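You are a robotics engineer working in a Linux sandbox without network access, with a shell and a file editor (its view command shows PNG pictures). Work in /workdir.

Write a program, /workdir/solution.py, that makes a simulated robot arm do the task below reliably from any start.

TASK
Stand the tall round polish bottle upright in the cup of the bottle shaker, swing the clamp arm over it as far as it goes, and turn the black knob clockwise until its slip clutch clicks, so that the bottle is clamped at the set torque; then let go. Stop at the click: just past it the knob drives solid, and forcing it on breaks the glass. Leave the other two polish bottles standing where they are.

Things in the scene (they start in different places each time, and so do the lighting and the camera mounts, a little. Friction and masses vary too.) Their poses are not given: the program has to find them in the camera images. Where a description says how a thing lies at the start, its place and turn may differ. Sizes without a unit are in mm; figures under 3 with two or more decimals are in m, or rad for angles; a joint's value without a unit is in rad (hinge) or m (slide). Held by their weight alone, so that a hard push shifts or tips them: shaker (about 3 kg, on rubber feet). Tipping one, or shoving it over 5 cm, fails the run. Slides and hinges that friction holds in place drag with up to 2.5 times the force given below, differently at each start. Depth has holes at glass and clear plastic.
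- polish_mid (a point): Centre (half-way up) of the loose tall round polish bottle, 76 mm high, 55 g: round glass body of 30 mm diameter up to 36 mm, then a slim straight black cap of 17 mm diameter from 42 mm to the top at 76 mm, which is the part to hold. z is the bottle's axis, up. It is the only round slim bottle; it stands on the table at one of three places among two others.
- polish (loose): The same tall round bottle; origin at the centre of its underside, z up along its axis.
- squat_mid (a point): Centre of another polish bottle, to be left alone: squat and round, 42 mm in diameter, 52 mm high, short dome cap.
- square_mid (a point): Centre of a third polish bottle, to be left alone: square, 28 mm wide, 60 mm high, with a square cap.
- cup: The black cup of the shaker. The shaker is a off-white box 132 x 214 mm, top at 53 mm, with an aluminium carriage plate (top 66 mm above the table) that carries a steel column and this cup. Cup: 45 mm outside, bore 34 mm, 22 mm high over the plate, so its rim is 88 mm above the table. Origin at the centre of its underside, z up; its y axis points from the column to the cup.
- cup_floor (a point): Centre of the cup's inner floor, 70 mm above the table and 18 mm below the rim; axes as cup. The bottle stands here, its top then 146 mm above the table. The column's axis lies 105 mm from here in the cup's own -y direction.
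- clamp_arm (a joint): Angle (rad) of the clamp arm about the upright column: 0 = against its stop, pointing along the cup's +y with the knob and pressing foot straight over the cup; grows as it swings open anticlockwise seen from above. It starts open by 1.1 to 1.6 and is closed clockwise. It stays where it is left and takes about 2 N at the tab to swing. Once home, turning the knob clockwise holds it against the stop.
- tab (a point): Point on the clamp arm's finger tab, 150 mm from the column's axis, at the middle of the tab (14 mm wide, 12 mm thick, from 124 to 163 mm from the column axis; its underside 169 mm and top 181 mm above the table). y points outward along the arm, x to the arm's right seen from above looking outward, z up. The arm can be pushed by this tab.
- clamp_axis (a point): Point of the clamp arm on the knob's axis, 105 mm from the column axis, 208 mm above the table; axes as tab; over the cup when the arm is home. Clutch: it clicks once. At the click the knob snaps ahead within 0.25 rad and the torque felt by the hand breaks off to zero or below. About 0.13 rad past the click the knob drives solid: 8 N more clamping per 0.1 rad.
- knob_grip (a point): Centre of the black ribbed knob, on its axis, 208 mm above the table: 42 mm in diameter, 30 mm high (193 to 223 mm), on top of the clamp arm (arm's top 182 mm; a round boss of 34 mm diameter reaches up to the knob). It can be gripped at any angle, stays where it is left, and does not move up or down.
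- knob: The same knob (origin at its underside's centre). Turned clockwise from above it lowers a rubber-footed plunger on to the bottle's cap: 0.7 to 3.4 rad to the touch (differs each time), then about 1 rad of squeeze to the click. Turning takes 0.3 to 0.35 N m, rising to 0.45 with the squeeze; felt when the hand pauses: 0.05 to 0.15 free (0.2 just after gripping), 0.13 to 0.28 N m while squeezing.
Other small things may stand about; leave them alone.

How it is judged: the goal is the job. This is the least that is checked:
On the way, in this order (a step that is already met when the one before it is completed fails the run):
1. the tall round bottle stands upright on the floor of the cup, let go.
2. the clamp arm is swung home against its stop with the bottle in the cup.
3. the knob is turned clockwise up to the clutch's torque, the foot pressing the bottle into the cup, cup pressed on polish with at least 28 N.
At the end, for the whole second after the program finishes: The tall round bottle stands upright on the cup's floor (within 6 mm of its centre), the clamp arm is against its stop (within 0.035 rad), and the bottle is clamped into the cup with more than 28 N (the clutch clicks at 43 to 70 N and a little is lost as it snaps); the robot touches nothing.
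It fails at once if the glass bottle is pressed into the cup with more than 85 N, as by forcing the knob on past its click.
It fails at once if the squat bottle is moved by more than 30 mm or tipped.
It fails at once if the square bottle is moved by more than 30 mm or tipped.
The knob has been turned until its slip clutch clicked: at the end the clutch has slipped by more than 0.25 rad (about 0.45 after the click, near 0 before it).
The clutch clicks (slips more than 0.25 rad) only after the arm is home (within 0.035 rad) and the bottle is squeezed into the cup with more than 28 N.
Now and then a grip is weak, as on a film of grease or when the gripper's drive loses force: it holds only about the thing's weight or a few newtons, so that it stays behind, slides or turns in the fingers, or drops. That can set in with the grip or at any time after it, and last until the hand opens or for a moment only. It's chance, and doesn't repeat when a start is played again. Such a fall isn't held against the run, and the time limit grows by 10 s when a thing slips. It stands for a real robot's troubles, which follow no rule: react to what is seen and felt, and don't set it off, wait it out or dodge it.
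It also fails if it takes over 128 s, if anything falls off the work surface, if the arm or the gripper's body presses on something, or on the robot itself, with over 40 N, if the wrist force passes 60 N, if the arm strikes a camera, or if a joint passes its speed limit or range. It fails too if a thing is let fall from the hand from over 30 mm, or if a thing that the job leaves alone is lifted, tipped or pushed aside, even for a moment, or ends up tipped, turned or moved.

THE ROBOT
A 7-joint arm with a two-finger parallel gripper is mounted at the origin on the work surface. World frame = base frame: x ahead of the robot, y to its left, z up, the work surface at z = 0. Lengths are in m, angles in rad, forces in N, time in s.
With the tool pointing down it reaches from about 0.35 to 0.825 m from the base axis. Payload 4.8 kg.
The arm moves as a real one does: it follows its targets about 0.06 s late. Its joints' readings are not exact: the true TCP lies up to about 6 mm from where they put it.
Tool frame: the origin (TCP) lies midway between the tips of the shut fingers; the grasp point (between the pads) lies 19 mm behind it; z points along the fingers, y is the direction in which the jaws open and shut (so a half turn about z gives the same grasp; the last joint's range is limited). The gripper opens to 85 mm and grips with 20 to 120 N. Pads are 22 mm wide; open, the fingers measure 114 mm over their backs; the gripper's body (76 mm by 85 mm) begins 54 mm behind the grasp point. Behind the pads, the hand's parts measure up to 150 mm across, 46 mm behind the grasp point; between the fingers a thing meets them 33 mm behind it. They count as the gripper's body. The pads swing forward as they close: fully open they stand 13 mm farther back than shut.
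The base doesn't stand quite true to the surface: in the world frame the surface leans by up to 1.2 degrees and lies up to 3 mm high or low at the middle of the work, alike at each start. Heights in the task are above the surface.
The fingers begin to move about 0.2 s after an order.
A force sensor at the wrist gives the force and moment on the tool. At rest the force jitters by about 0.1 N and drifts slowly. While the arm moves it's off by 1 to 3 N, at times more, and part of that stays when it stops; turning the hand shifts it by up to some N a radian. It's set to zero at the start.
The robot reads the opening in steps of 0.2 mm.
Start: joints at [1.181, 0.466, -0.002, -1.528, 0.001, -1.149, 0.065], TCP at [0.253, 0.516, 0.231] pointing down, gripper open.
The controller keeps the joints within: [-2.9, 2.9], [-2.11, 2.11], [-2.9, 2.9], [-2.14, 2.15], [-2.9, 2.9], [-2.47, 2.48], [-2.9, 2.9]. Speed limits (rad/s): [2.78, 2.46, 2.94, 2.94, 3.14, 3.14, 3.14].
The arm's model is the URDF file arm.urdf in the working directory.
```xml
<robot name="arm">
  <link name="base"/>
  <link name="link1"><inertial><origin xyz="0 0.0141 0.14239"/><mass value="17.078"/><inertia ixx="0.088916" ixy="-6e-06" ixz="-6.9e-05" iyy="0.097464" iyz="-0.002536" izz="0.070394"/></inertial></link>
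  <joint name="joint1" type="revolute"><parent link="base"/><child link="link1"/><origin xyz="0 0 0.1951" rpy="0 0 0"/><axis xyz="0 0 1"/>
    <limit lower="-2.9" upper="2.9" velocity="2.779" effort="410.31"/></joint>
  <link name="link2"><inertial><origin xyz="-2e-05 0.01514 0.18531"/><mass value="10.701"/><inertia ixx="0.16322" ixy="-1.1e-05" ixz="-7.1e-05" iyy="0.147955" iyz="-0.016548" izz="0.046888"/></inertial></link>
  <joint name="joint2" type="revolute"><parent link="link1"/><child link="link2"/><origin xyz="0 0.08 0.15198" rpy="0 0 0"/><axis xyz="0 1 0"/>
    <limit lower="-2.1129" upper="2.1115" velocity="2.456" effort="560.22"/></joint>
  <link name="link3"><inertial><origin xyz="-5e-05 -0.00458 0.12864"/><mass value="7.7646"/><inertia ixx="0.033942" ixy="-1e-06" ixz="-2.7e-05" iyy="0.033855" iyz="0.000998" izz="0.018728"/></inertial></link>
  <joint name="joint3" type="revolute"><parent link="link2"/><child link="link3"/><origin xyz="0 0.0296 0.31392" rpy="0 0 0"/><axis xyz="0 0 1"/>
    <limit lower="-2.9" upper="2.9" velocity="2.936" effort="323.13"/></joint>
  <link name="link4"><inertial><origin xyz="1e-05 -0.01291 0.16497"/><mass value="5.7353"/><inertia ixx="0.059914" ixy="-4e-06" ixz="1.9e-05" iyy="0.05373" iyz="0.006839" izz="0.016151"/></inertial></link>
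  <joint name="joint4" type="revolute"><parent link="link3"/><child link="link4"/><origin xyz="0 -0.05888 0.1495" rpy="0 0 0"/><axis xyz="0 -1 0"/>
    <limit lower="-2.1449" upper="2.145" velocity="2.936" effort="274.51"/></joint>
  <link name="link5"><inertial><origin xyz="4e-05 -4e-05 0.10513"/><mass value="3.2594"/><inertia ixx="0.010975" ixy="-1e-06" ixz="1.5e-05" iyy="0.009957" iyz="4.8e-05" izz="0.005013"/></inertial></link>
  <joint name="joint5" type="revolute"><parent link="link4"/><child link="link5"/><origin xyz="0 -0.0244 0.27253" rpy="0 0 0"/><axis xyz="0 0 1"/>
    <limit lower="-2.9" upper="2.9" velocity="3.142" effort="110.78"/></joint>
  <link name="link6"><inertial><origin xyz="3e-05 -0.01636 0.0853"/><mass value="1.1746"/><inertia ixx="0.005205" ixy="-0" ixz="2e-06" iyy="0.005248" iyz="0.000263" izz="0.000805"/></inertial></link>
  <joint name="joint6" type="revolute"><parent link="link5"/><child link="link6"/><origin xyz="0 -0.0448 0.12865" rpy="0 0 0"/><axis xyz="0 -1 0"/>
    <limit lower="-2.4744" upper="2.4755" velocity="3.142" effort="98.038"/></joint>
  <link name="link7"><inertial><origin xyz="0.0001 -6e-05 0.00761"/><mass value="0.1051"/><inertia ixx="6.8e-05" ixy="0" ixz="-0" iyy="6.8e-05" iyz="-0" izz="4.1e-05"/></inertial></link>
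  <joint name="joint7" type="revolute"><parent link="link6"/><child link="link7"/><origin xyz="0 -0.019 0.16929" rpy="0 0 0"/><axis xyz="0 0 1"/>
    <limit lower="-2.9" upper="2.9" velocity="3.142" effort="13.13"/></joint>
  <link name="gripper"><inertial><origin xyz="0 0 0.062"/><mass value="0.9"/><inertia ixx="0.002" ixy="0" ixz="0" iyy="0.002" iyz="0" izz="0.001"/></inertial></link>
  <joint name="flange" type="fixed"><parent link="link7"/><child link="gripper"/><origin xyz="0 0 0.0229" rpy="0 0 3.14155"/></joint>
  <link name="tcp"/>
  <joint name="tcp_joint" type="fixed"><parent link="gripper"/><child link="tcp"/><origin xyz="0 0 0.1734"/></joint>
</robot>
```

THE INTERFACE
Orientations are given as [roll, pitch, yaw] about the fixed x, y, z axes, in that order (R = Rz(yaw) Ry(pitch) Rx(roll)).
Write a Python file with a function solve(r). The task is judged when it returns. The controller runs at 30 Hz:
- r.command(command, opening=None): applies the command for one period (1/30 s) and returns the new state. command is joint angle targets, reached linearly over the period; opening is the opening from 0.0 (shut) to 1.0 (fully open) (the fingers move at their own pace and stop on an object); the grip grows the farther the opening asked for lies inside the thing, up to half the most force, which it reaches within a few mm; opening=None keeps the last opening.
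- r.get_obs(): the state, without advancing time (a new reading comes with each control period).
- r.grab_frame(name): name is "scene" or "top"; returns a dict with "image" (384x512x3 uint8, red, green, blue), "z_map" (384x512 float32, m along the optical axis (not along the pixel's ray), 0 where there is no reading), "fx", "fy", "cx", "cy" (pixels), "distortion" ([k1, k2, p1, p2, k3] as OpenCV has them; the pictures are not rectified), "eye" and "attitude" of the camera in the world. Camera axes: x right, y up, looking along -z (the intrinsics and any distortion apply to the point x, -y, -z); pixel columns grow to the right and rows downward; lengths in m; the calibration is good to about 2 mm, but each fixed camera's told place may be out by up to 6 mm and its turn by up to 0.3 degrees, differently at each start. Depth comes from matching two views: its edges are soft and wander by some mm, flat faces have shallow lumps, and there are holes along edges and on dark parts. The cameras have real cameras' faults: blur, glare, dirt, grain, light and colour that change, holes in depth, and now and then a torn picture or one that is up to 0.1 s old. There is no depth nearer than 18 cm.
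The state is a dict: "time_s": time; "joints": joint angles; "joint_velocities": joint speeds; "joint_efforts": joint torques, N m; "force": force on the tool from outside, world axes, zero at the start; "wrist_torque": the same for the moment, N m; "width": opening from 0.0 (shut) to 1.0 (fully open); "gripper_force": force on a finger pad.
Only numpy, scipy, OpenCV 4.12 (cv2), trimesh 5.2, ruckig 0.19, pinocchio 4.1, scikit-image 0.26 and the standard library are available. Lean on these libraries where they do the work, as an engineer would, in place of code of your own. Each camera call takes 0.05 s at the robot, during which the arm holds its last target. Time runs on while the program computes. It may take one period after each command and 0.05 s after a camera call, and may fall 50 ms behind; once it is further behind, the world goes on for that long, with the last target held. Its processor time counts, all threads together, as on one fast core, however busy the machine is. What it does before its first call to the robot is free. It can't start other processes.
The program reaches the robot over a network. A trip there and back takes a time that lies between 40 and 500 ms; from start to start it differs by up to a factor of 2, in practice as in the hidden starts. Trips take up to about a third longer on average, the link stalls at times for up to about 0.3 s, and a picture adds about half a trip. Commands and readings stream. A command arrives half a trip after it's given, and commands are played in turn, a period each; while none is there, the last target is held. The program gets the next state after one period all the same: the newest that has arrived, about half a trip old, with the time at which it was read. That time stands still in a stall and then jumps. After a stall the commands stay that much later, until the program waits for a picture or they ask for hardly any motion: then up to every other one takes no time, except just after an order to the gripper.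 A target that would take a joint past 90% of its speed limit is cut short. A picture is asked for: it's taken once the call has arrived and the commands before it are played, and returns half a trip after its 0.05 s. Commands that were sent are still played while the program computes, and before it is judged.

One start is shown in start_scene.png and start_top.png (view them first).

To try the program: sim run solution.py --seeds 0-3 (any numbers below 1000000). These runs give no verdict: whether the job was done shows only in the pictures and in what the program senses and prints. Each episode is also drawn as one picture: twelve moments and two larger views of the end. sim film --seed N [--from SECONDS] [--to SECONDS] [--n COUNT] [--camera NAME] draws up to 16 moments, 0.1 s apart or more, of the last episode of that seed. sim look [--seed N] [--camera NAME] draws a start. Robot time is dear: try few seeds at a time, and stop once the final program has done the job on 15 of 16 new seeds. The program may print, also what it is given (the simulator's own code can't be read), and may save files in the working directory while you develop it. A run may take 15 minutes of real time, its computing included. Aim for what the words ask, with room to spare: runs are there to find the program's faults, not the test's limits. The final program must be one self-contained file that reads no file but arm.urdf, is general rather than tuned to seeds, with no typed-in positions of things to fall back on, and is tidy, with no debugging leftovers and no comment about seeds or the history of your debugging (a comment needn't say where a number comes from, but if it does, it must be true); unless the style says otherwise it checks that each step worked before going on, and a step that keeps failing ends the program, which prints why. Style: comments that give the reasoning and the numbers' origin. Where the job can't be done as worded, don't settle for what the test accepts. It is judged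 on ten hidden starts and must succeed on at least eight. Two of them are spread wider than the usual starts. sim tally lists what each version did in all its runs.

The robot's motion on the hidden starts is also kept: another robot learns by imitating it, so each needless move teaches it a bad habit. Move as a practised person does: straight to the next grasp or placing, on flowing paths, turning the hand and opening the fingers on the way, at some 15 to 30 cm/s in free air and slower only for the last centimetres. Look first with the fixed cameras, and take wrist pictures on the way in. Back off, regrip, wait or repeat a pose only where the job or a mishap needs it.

View /workdir/start_scene.png

View /workdir/start_top.png

```bash
cd /workdir; ls -la; sim --help; sim run --help; sim look --help; sim film --help; nproc; python -V
```

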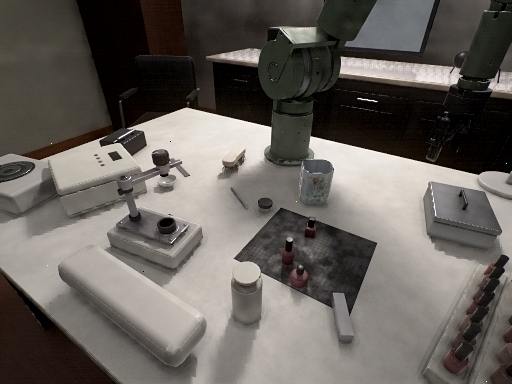

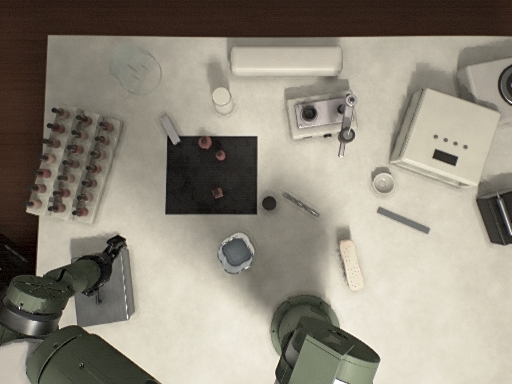

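```text
total 576
drwxr-xr-x  3 agent agent   4096 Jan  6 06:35 .
drwxr-xr-x 23 root  root    4096 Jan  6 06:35 ..
-rw-r--r--  1 agent agent   3493 Jan  1  1970 arm.urdf
drwxr-xr-x  2 agent agent   4096 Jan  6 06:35 pics
-rw-r--r--  1 agent agent 289398 Jan  1  1970 start_scene.png
-rw-r--r--  1 agent agent 280341 Jan  1  1970 start_top.png
usage: sim [-h] {run,look,film,tally} ...

positional arguments:
  {run,look,film,tally}

options:
  -h, --help            show this help message and exit
usage: sim run [-h] [--seeds SEEDS] [--film] program

positional arguments:
  program

options:
  -h, --help     show this help message and exit
  --seeds SEEDS
  --film
usage: sim look [-h] [--seed SEED] [--camera CAMERA]

options:
  -h, --help       show this help message and exit
  --seed SEED
  --camera CAMERA
usage: sim film [-h] [--seed SEED] [--from START] [--to STOP] [--n N]
                [--camera CAMERA]

options:
  -h, --help       show this help message and exit
  --seed SEED
  --from START
  --to STOP
  --n N
  --camera CAMERA
4
Python 3.13.15
```

```bash
cd /workdir; mkdir -p data; cat > cap.py <<'E'
import numpy as np, pickle, time, os
def solve(r):
    o=r.get_obs(); print(o)
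    fr=[]
    for i in range(3):
        for n in ("scene","top"):
            f=r.grab_frame(n); fr.append((n,f)); print(n, r.get_obs()["time_s"])
    print({k:v for k,v in fr[0][1].items() if k not in("image","z_map")})
    print({k:v for k,v in fr[1][1].items() if k not in("image","z_map")})
    k=len(os.listdir("/workdir/data"))
    pickle.dump(fr,open(f"/workdir/data/f{k}.pkl","wb"))
E
sim run cap.py --seeds 0; ls data pics; sim look --seed 1; sim tally
```

```text
seed 0: ran (4.45 s)
  peaks (forces smoothed over 0.04 s; joint_speed as a share of its limit): {'wrist_N': 0.05, 'joint_speed': 0.0}
  printed:
    {'time_s': 0.0, 'joints': array([ 1.18138937e+00,  4.66199031e-01, -1.50067854e-03, -1.52819013e+00,
            8.61088197e-04, -1.14874555e+00,  6.46310793e-02]), 'joint_velocities': array([-1.03955721e-03, -3.25645484e-04, -8.53968002e-04,  3.95608906e-04,
            4.11370642e-04,  9.96545215e-04,  8.94483050e-05]), 'joint_efforts': array([-4.13272163e-01, -7.23555282e+01, -4.30331982e+00,  2.75324694e+01,
           -1.21027974e+00,  5.27647397e-02,  3.61833589e-03]), 'force': array([0., 0., 0.]), 'wrist_torque': array([-0.00312309, -0.00202013, -0.00469762]), 'gripper_force': 0.0, 'width': 1.0003747072599531}
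    scene 0.35
    top 0.9
    scene 1.3833
    top 1.8833
    scene 2.4333
    top 3.0083
    {'fx': 278.93333333333334, 'fy': 278.93333333333334, 'cx': 255.76666666666668, 'cy': 191.76666666666668, 'distortion': array([0., 0., 0., 0., 0.]), 'eye': array([0.99212063, 0.4834853 , 0.56277159]), 'attitude': array([0.93793936, 0.00319246, 2.18037248])}
    {'fx': 393.92, 'fy': 393.92, 'cx': 254.78000000000003, 'cy': 160.3, 'distortion': array([ 0.16, -0.22,  0.  ,  0.  ,  0.  ]), 'eye': array([0.41601946, 0.15620941, 1.27552045]), 'attitude': array([ 0.09522033, -0.02090003, -1.57806004])}
1 run
data:
f0.pkl

pics:
picture: /workdir/pics/look_1.png
version 1, cap.py: 1 runs, on seeds 0; peak wrist force 0 N, highest fall 0 mm, largest shift of a thing to be left alone 0 mm
The program as it stands hasn't run.
```

```bash
cd /workdir; sim run cap.py --seeds 1-7 | grep -E "seed|eye|^    (scene|top)"; cat > view.py <<'E'
import pickle,numpy as np,cv2,sys
fr=pickle.load(open(f"data/f{sys.argv[1]}.pkl","rb"))
rows=[]
for n,f in fr[:2]:
    z=f['z_map']; lo,hi=((0.4,1.3) if n=='scene' else (1.0,1.4))
    d=cv2.applyColorMap(np.clip((z-lo)/(hi-lo)*255,0,255).astype(np.uint8),cv2.COLORMAP_TURBO); d[z==0]=0
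    rows.append(np.hstack([f['image'][...,::-1],d]))
cv2.imwrite("v.png",cv2.resize(np.vstack(rows),None,fx=2,fy=2,interpolation=cv2.INTER_CUBIC))
E
python view.py 0
```

View /workdir/v.png

View /workdir/pics/look_1.png

```text
seed 1: ran (3.61 s)
    scene 0.275
    top 0.6167
    scene 0.9667
    top 1.3667
    scene 1.8
    top 2.1583
    {'fx': 278.93333333333334, 'fy': 278.93333333333334, 'cx': 255.76666666666668, 'cy': 191.76666666666668, 'distortion': array([0., 0., 0., 0., 0.]), 'eye': array([0.99506433, 0.45912542, 0.5263864 ]), 'attitude': array([0.96289276, 0.00592467, 2.13203866])}
    {'fx': 393.92, 'fy': 393.92, 'cx': 254.78000000000003, 'cy': 160.3, 'distortion': array([ 0.16, -0.22,  0.  ,  0.  ,  0.  ]), 'eye': array([0.39777749, 0.16687174, 1.29716436]), 'attitude': array([ 0.10391894, -0.01715384, -1.59116226])}
seed 2: ran (3.48 s)
    scene 0.2917
    top 0.625
    scene 0.975
    top 1.375
    scene 1.7167
    top 2.075
    {'fx': 278.93333333333334, 'fy': 278.93333333333334, 'cx': 255.76666666666668, 'cy': 191.76666666666668, 'distortion': array([0., 0., 0., 0., 0.]), 'eye': array([1.01072247, 0.4907412 , 0.54734865]), 'attitude': array([0.96155394, 0.03127008, 2.18375061])}
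    {'fx': 393.92, 'fy': 393.92, 'cx': 254.78000000000003, 'cy': 160.3, 'distortion': array([ 0.16, -0.22,  0.  ,  0.  ,  0.  ]), 'eye': array([0.40909141, 0.18347218, 1.30365218]), 'attitude': array([ 0.09864192, -0.04510338, -1.55840735])}
seed 3: ran (5.03 s)
    scene 0.4417
    top 1.0083
    scene 1.55
    top 2.2583
    scene 2.9167
    top 3.5333
    {'fx': 278.93333333333334, 'fy': 278.93333333333334, 'cx': 255.76666666666668, 'cy': 191.76666666666668, 'distortion': array([0., 0., 0., 0., 0.]), 'eye': array([1.01056155, 0.47395781, 0.54986255]), 'attitude': array([0.94982254, 0.01860699, 2.16692606])}
    {'fx': 393.92, 'fy': 393.92, 'cx': 254.78000000000003, 'cy': 160.3, 'distortion': array([ 0.16, -0.22,  0.  ,  0.  ,  0.  ]), 'eye': array([0.42316408, 0.1674506 , 1.30254287]), 'attitude': array([ 0.06938669, -0.01032661, -1.54741648])}
seed 4: ran (4.51 s)
    scene 0.3833
    top 1.0
    scene 1.4917
    top 2.0333
    scene 2.525
    top 3.0667
    {'fx': 278.93333333333334, 'fy': 278.93333333333334, 'cx': 255.76666666666668, 'cy': 191.76666666666668, 'distortion': array([0., 0., 0., 0., 0.]), 'eye': array([1.00722932, 0.49894621, 0.54949295]), 'attitude': array([0.98141975, 0.01943741, 2.14404265])}
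    {'fx': 393.92, 'fy': 393.92, 'cx': 254.78000000000003, 'cy': 160.3, 'distortion': array([ 0.16, -0.22,  0.  ,  0.  ,  0.  ]), 'eye': array([0.40033392, 0.15456659, 1.29844854]), 'attitude': array([ 0.10869664, -0.00201136, -1.55758178])}
seed 5: ran (4.34 s)
    scene 0.475
    top 0.9583
    scene 1.425
    top 1.8833
    scene 2.2667
    top 2.8833
    {'fx': 278.93333333333334, 'fy': 278.93333333333334, 'cx': 255.76666666666668, 'cy': 191.76666666666668, 'distortion': array([0., 0., 0., 0., 0.]), 'eye': array([0.99847223, 0.47032625, 0.55035419]), 'attitude': array([ 0.95745158, -0.00676299,  2.19727523])}
    {'fx': 393.92, 'fy': 393.92, 'cx': 254.78000000000003, 'cy': 160.3, 'distortion': array([ 0.16, -0.22,  0.  ,  0.  ,  0.  ]), 'eye': array([0.40947381, 0.17792042, 1.28662851]), 'attitude': array([ 0.09009129, -0.03599186, -1.58672923])}
seed 6: ran (4.71 s)
    scene 0.35
    top 0.95
    scene 1.5333
    top 2.1
    scene 2.7
    top 3.1917
    {'fx': 278.93333333333334, 'fy': 278.93333333333334, 'cx': 255.76666666666668, 'cy': 191.76666666666668, 'distortion': array([0., 0., 0., 0., 0.]), 'eye': array([0.99401481, 0.47582607, 0.5559113 ]), 'attitude': array([0.93988187, 0.00939742, 2.15363043])}
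    {'fx': 393.92, 'fy': 393.92, 'cx': 254.78000000000003, 'cy': 160.3, 'distortion': array([ 0.16, -0.22,  0.  ,  0.  ,  0.  ]), 'eye': array([0.43636563, 0.15201583, 1.28926655]), 'attitude': array([ 0.07839324, -0.01933854, -1.56024601])}
seed 7: ran (3.71 s)
    scene 0.3167
    top 0.7083
    scene 1.1083
    top 1.5167
    scene 1.8833
    top 2.3083
    {'fx': 278.93333333333334, 'fy': 278.93333333333334, 'cx': 255.76666666666668, 'cy': 191.76666666666668, 'distortion': array([0., 0., 0., 0., 0.]), 'eye': array([0.98418136, 0.46732354, 0.5252442 ]), 'attitude': array([0.96973594, 0.03235879, 2.1698919 ])}
    {'fx': 393.92, 'fy': 393.92, 'cx': 254.78000000000003, 'cy': 160.3, 'distortion': array([ 0.16, -0.22,  0.  ,  0.  ,  0.  ]), 'eye': array([0.39675178, 0.15769339, 1.28010018]), 'attitude': array([ 0.10823681, -0.00472342, -1.54198455])}
```

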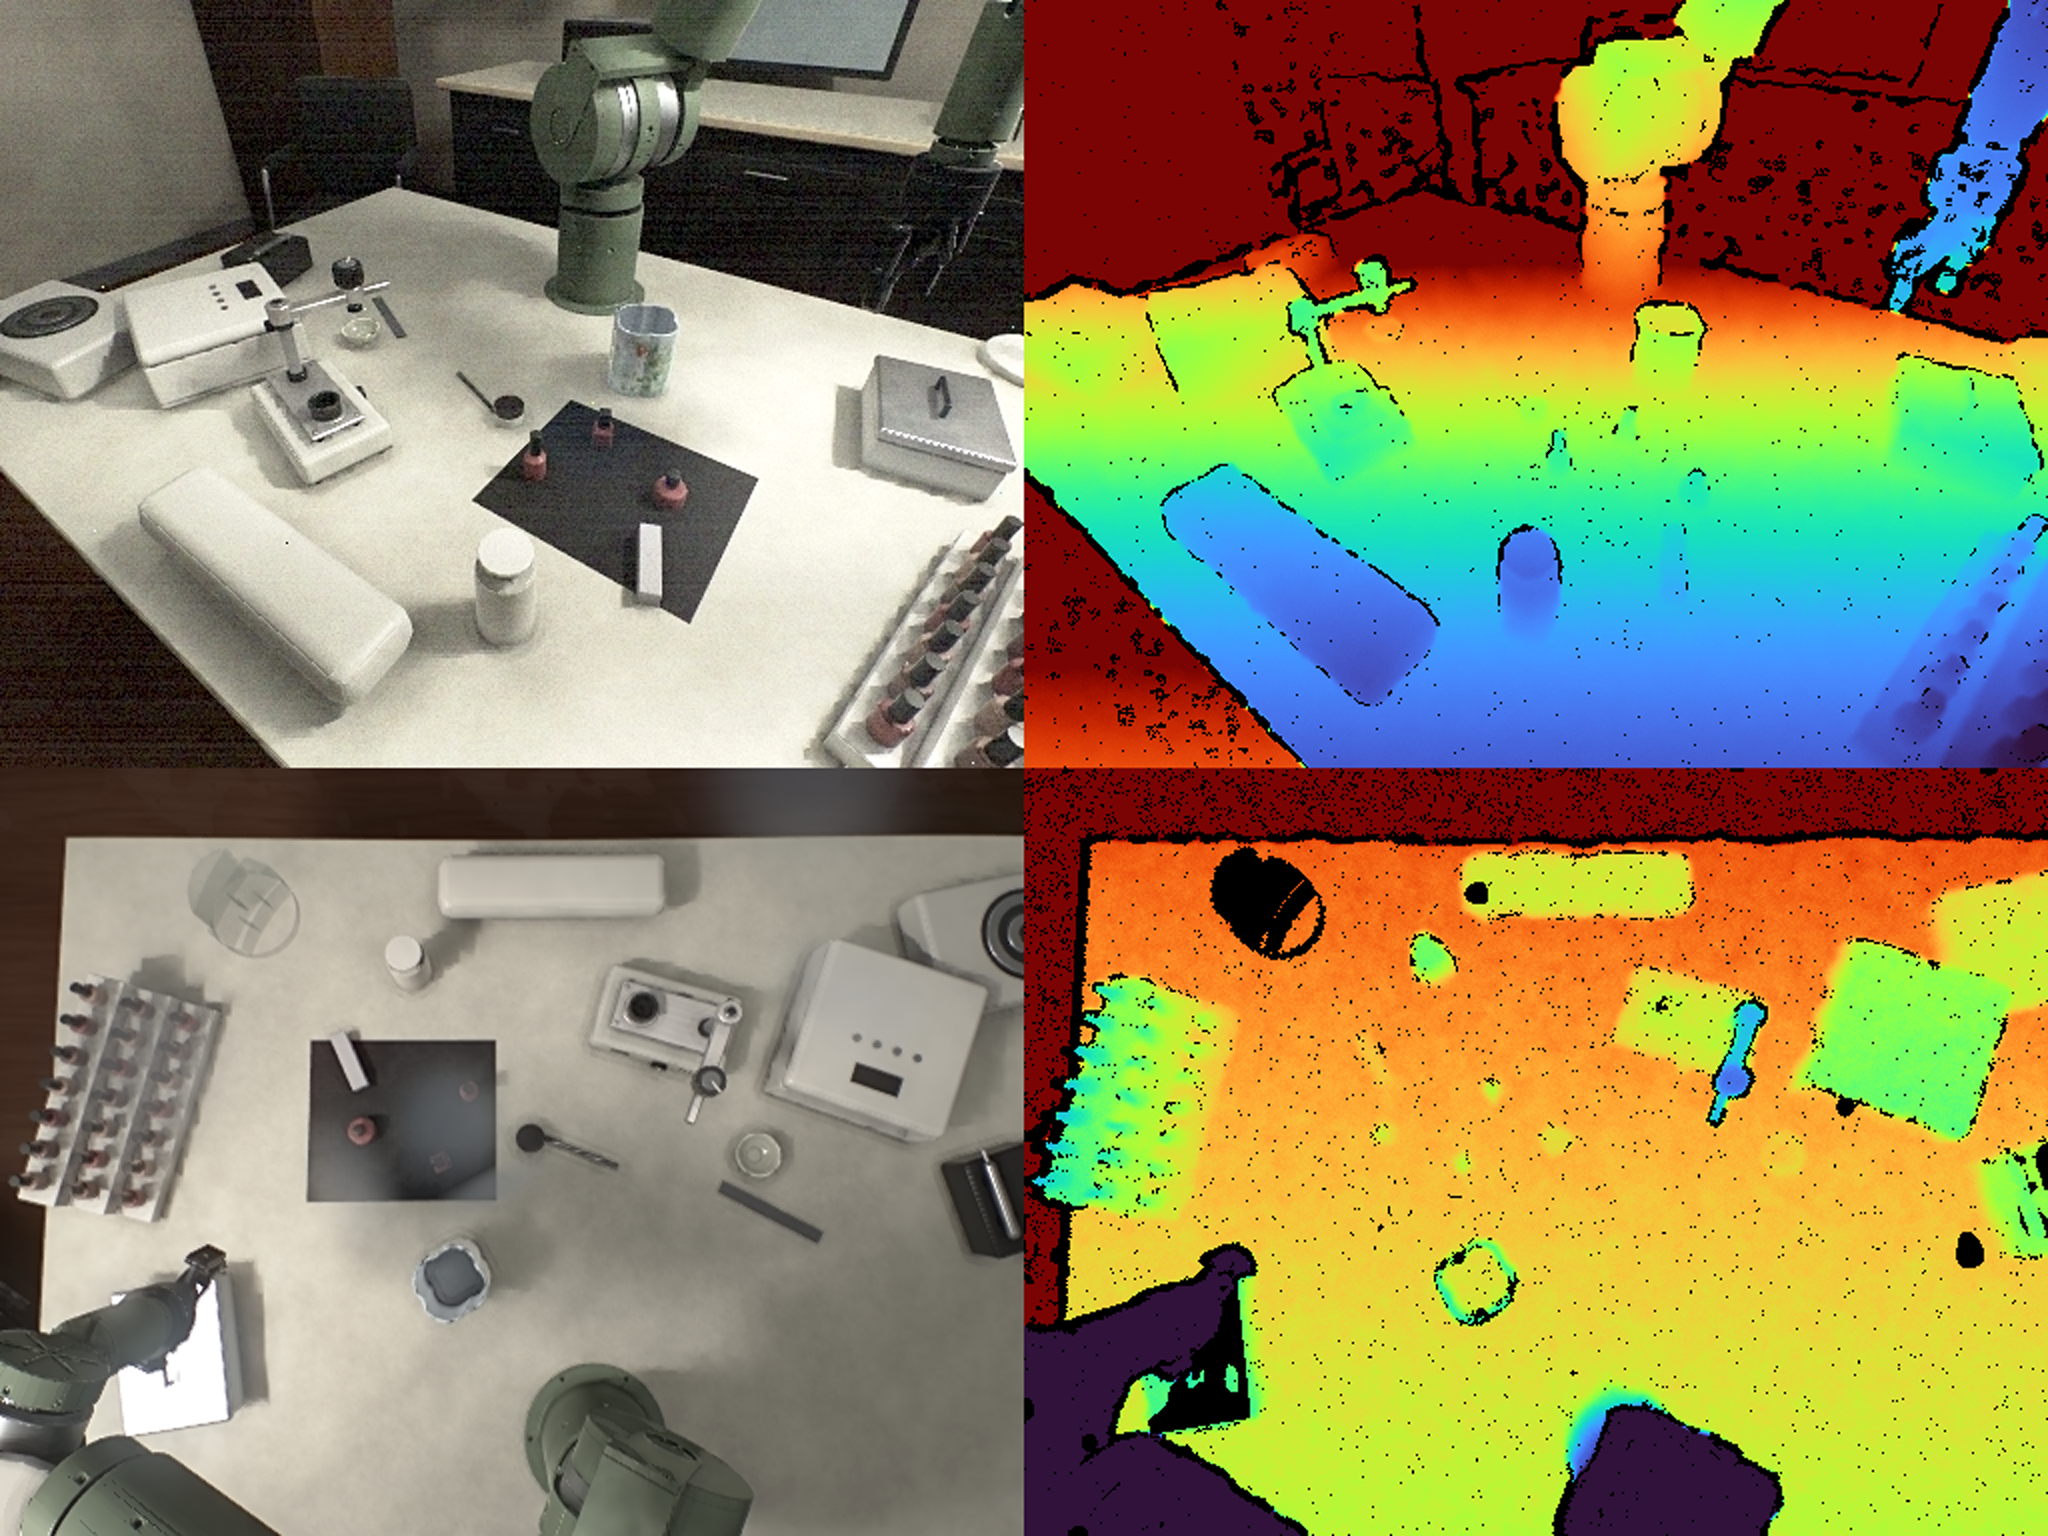

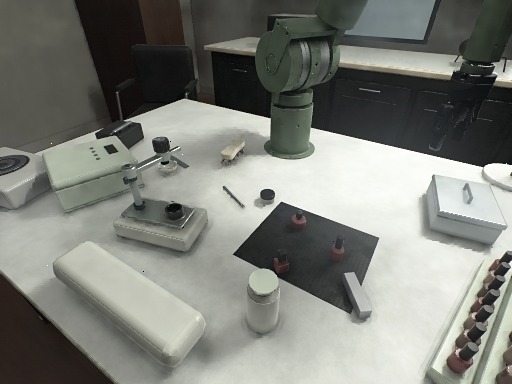

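```bash
cd /workdir; cat > v2.py <<'E'
import pickle,numpy as np,cv2,sys
A=[];B=[]
for k in range(8):
    fr=pickle.load(open(f"data/f{k}.pkl","rb"))
    s=fr[0][1]['image'][...,::-1]; t=fr[1][1]['image'][...,::-1]
    A.append(cv2.resize(s[110:330,90:400],None,fx=3,fy=3,interpolation=cv2.INTER_CUBIC))
    B.append(cv2.resize(t[70:240,140:400],None,fx=3.6,fy=3.6,interpolation=cv2.INTER_CUBIC))
cv2.imwrite("a.png",np.vstack([np.hstack(A[i:i+2]) for i in range(0,8,2)]))
cv2.imwrite("b.png",np.vstack([np.hstack(B[i:i+2]) for i in range(0,8,2)]))
E
python v2.py
```

View /workdir/a.png

View /workdir/b.png

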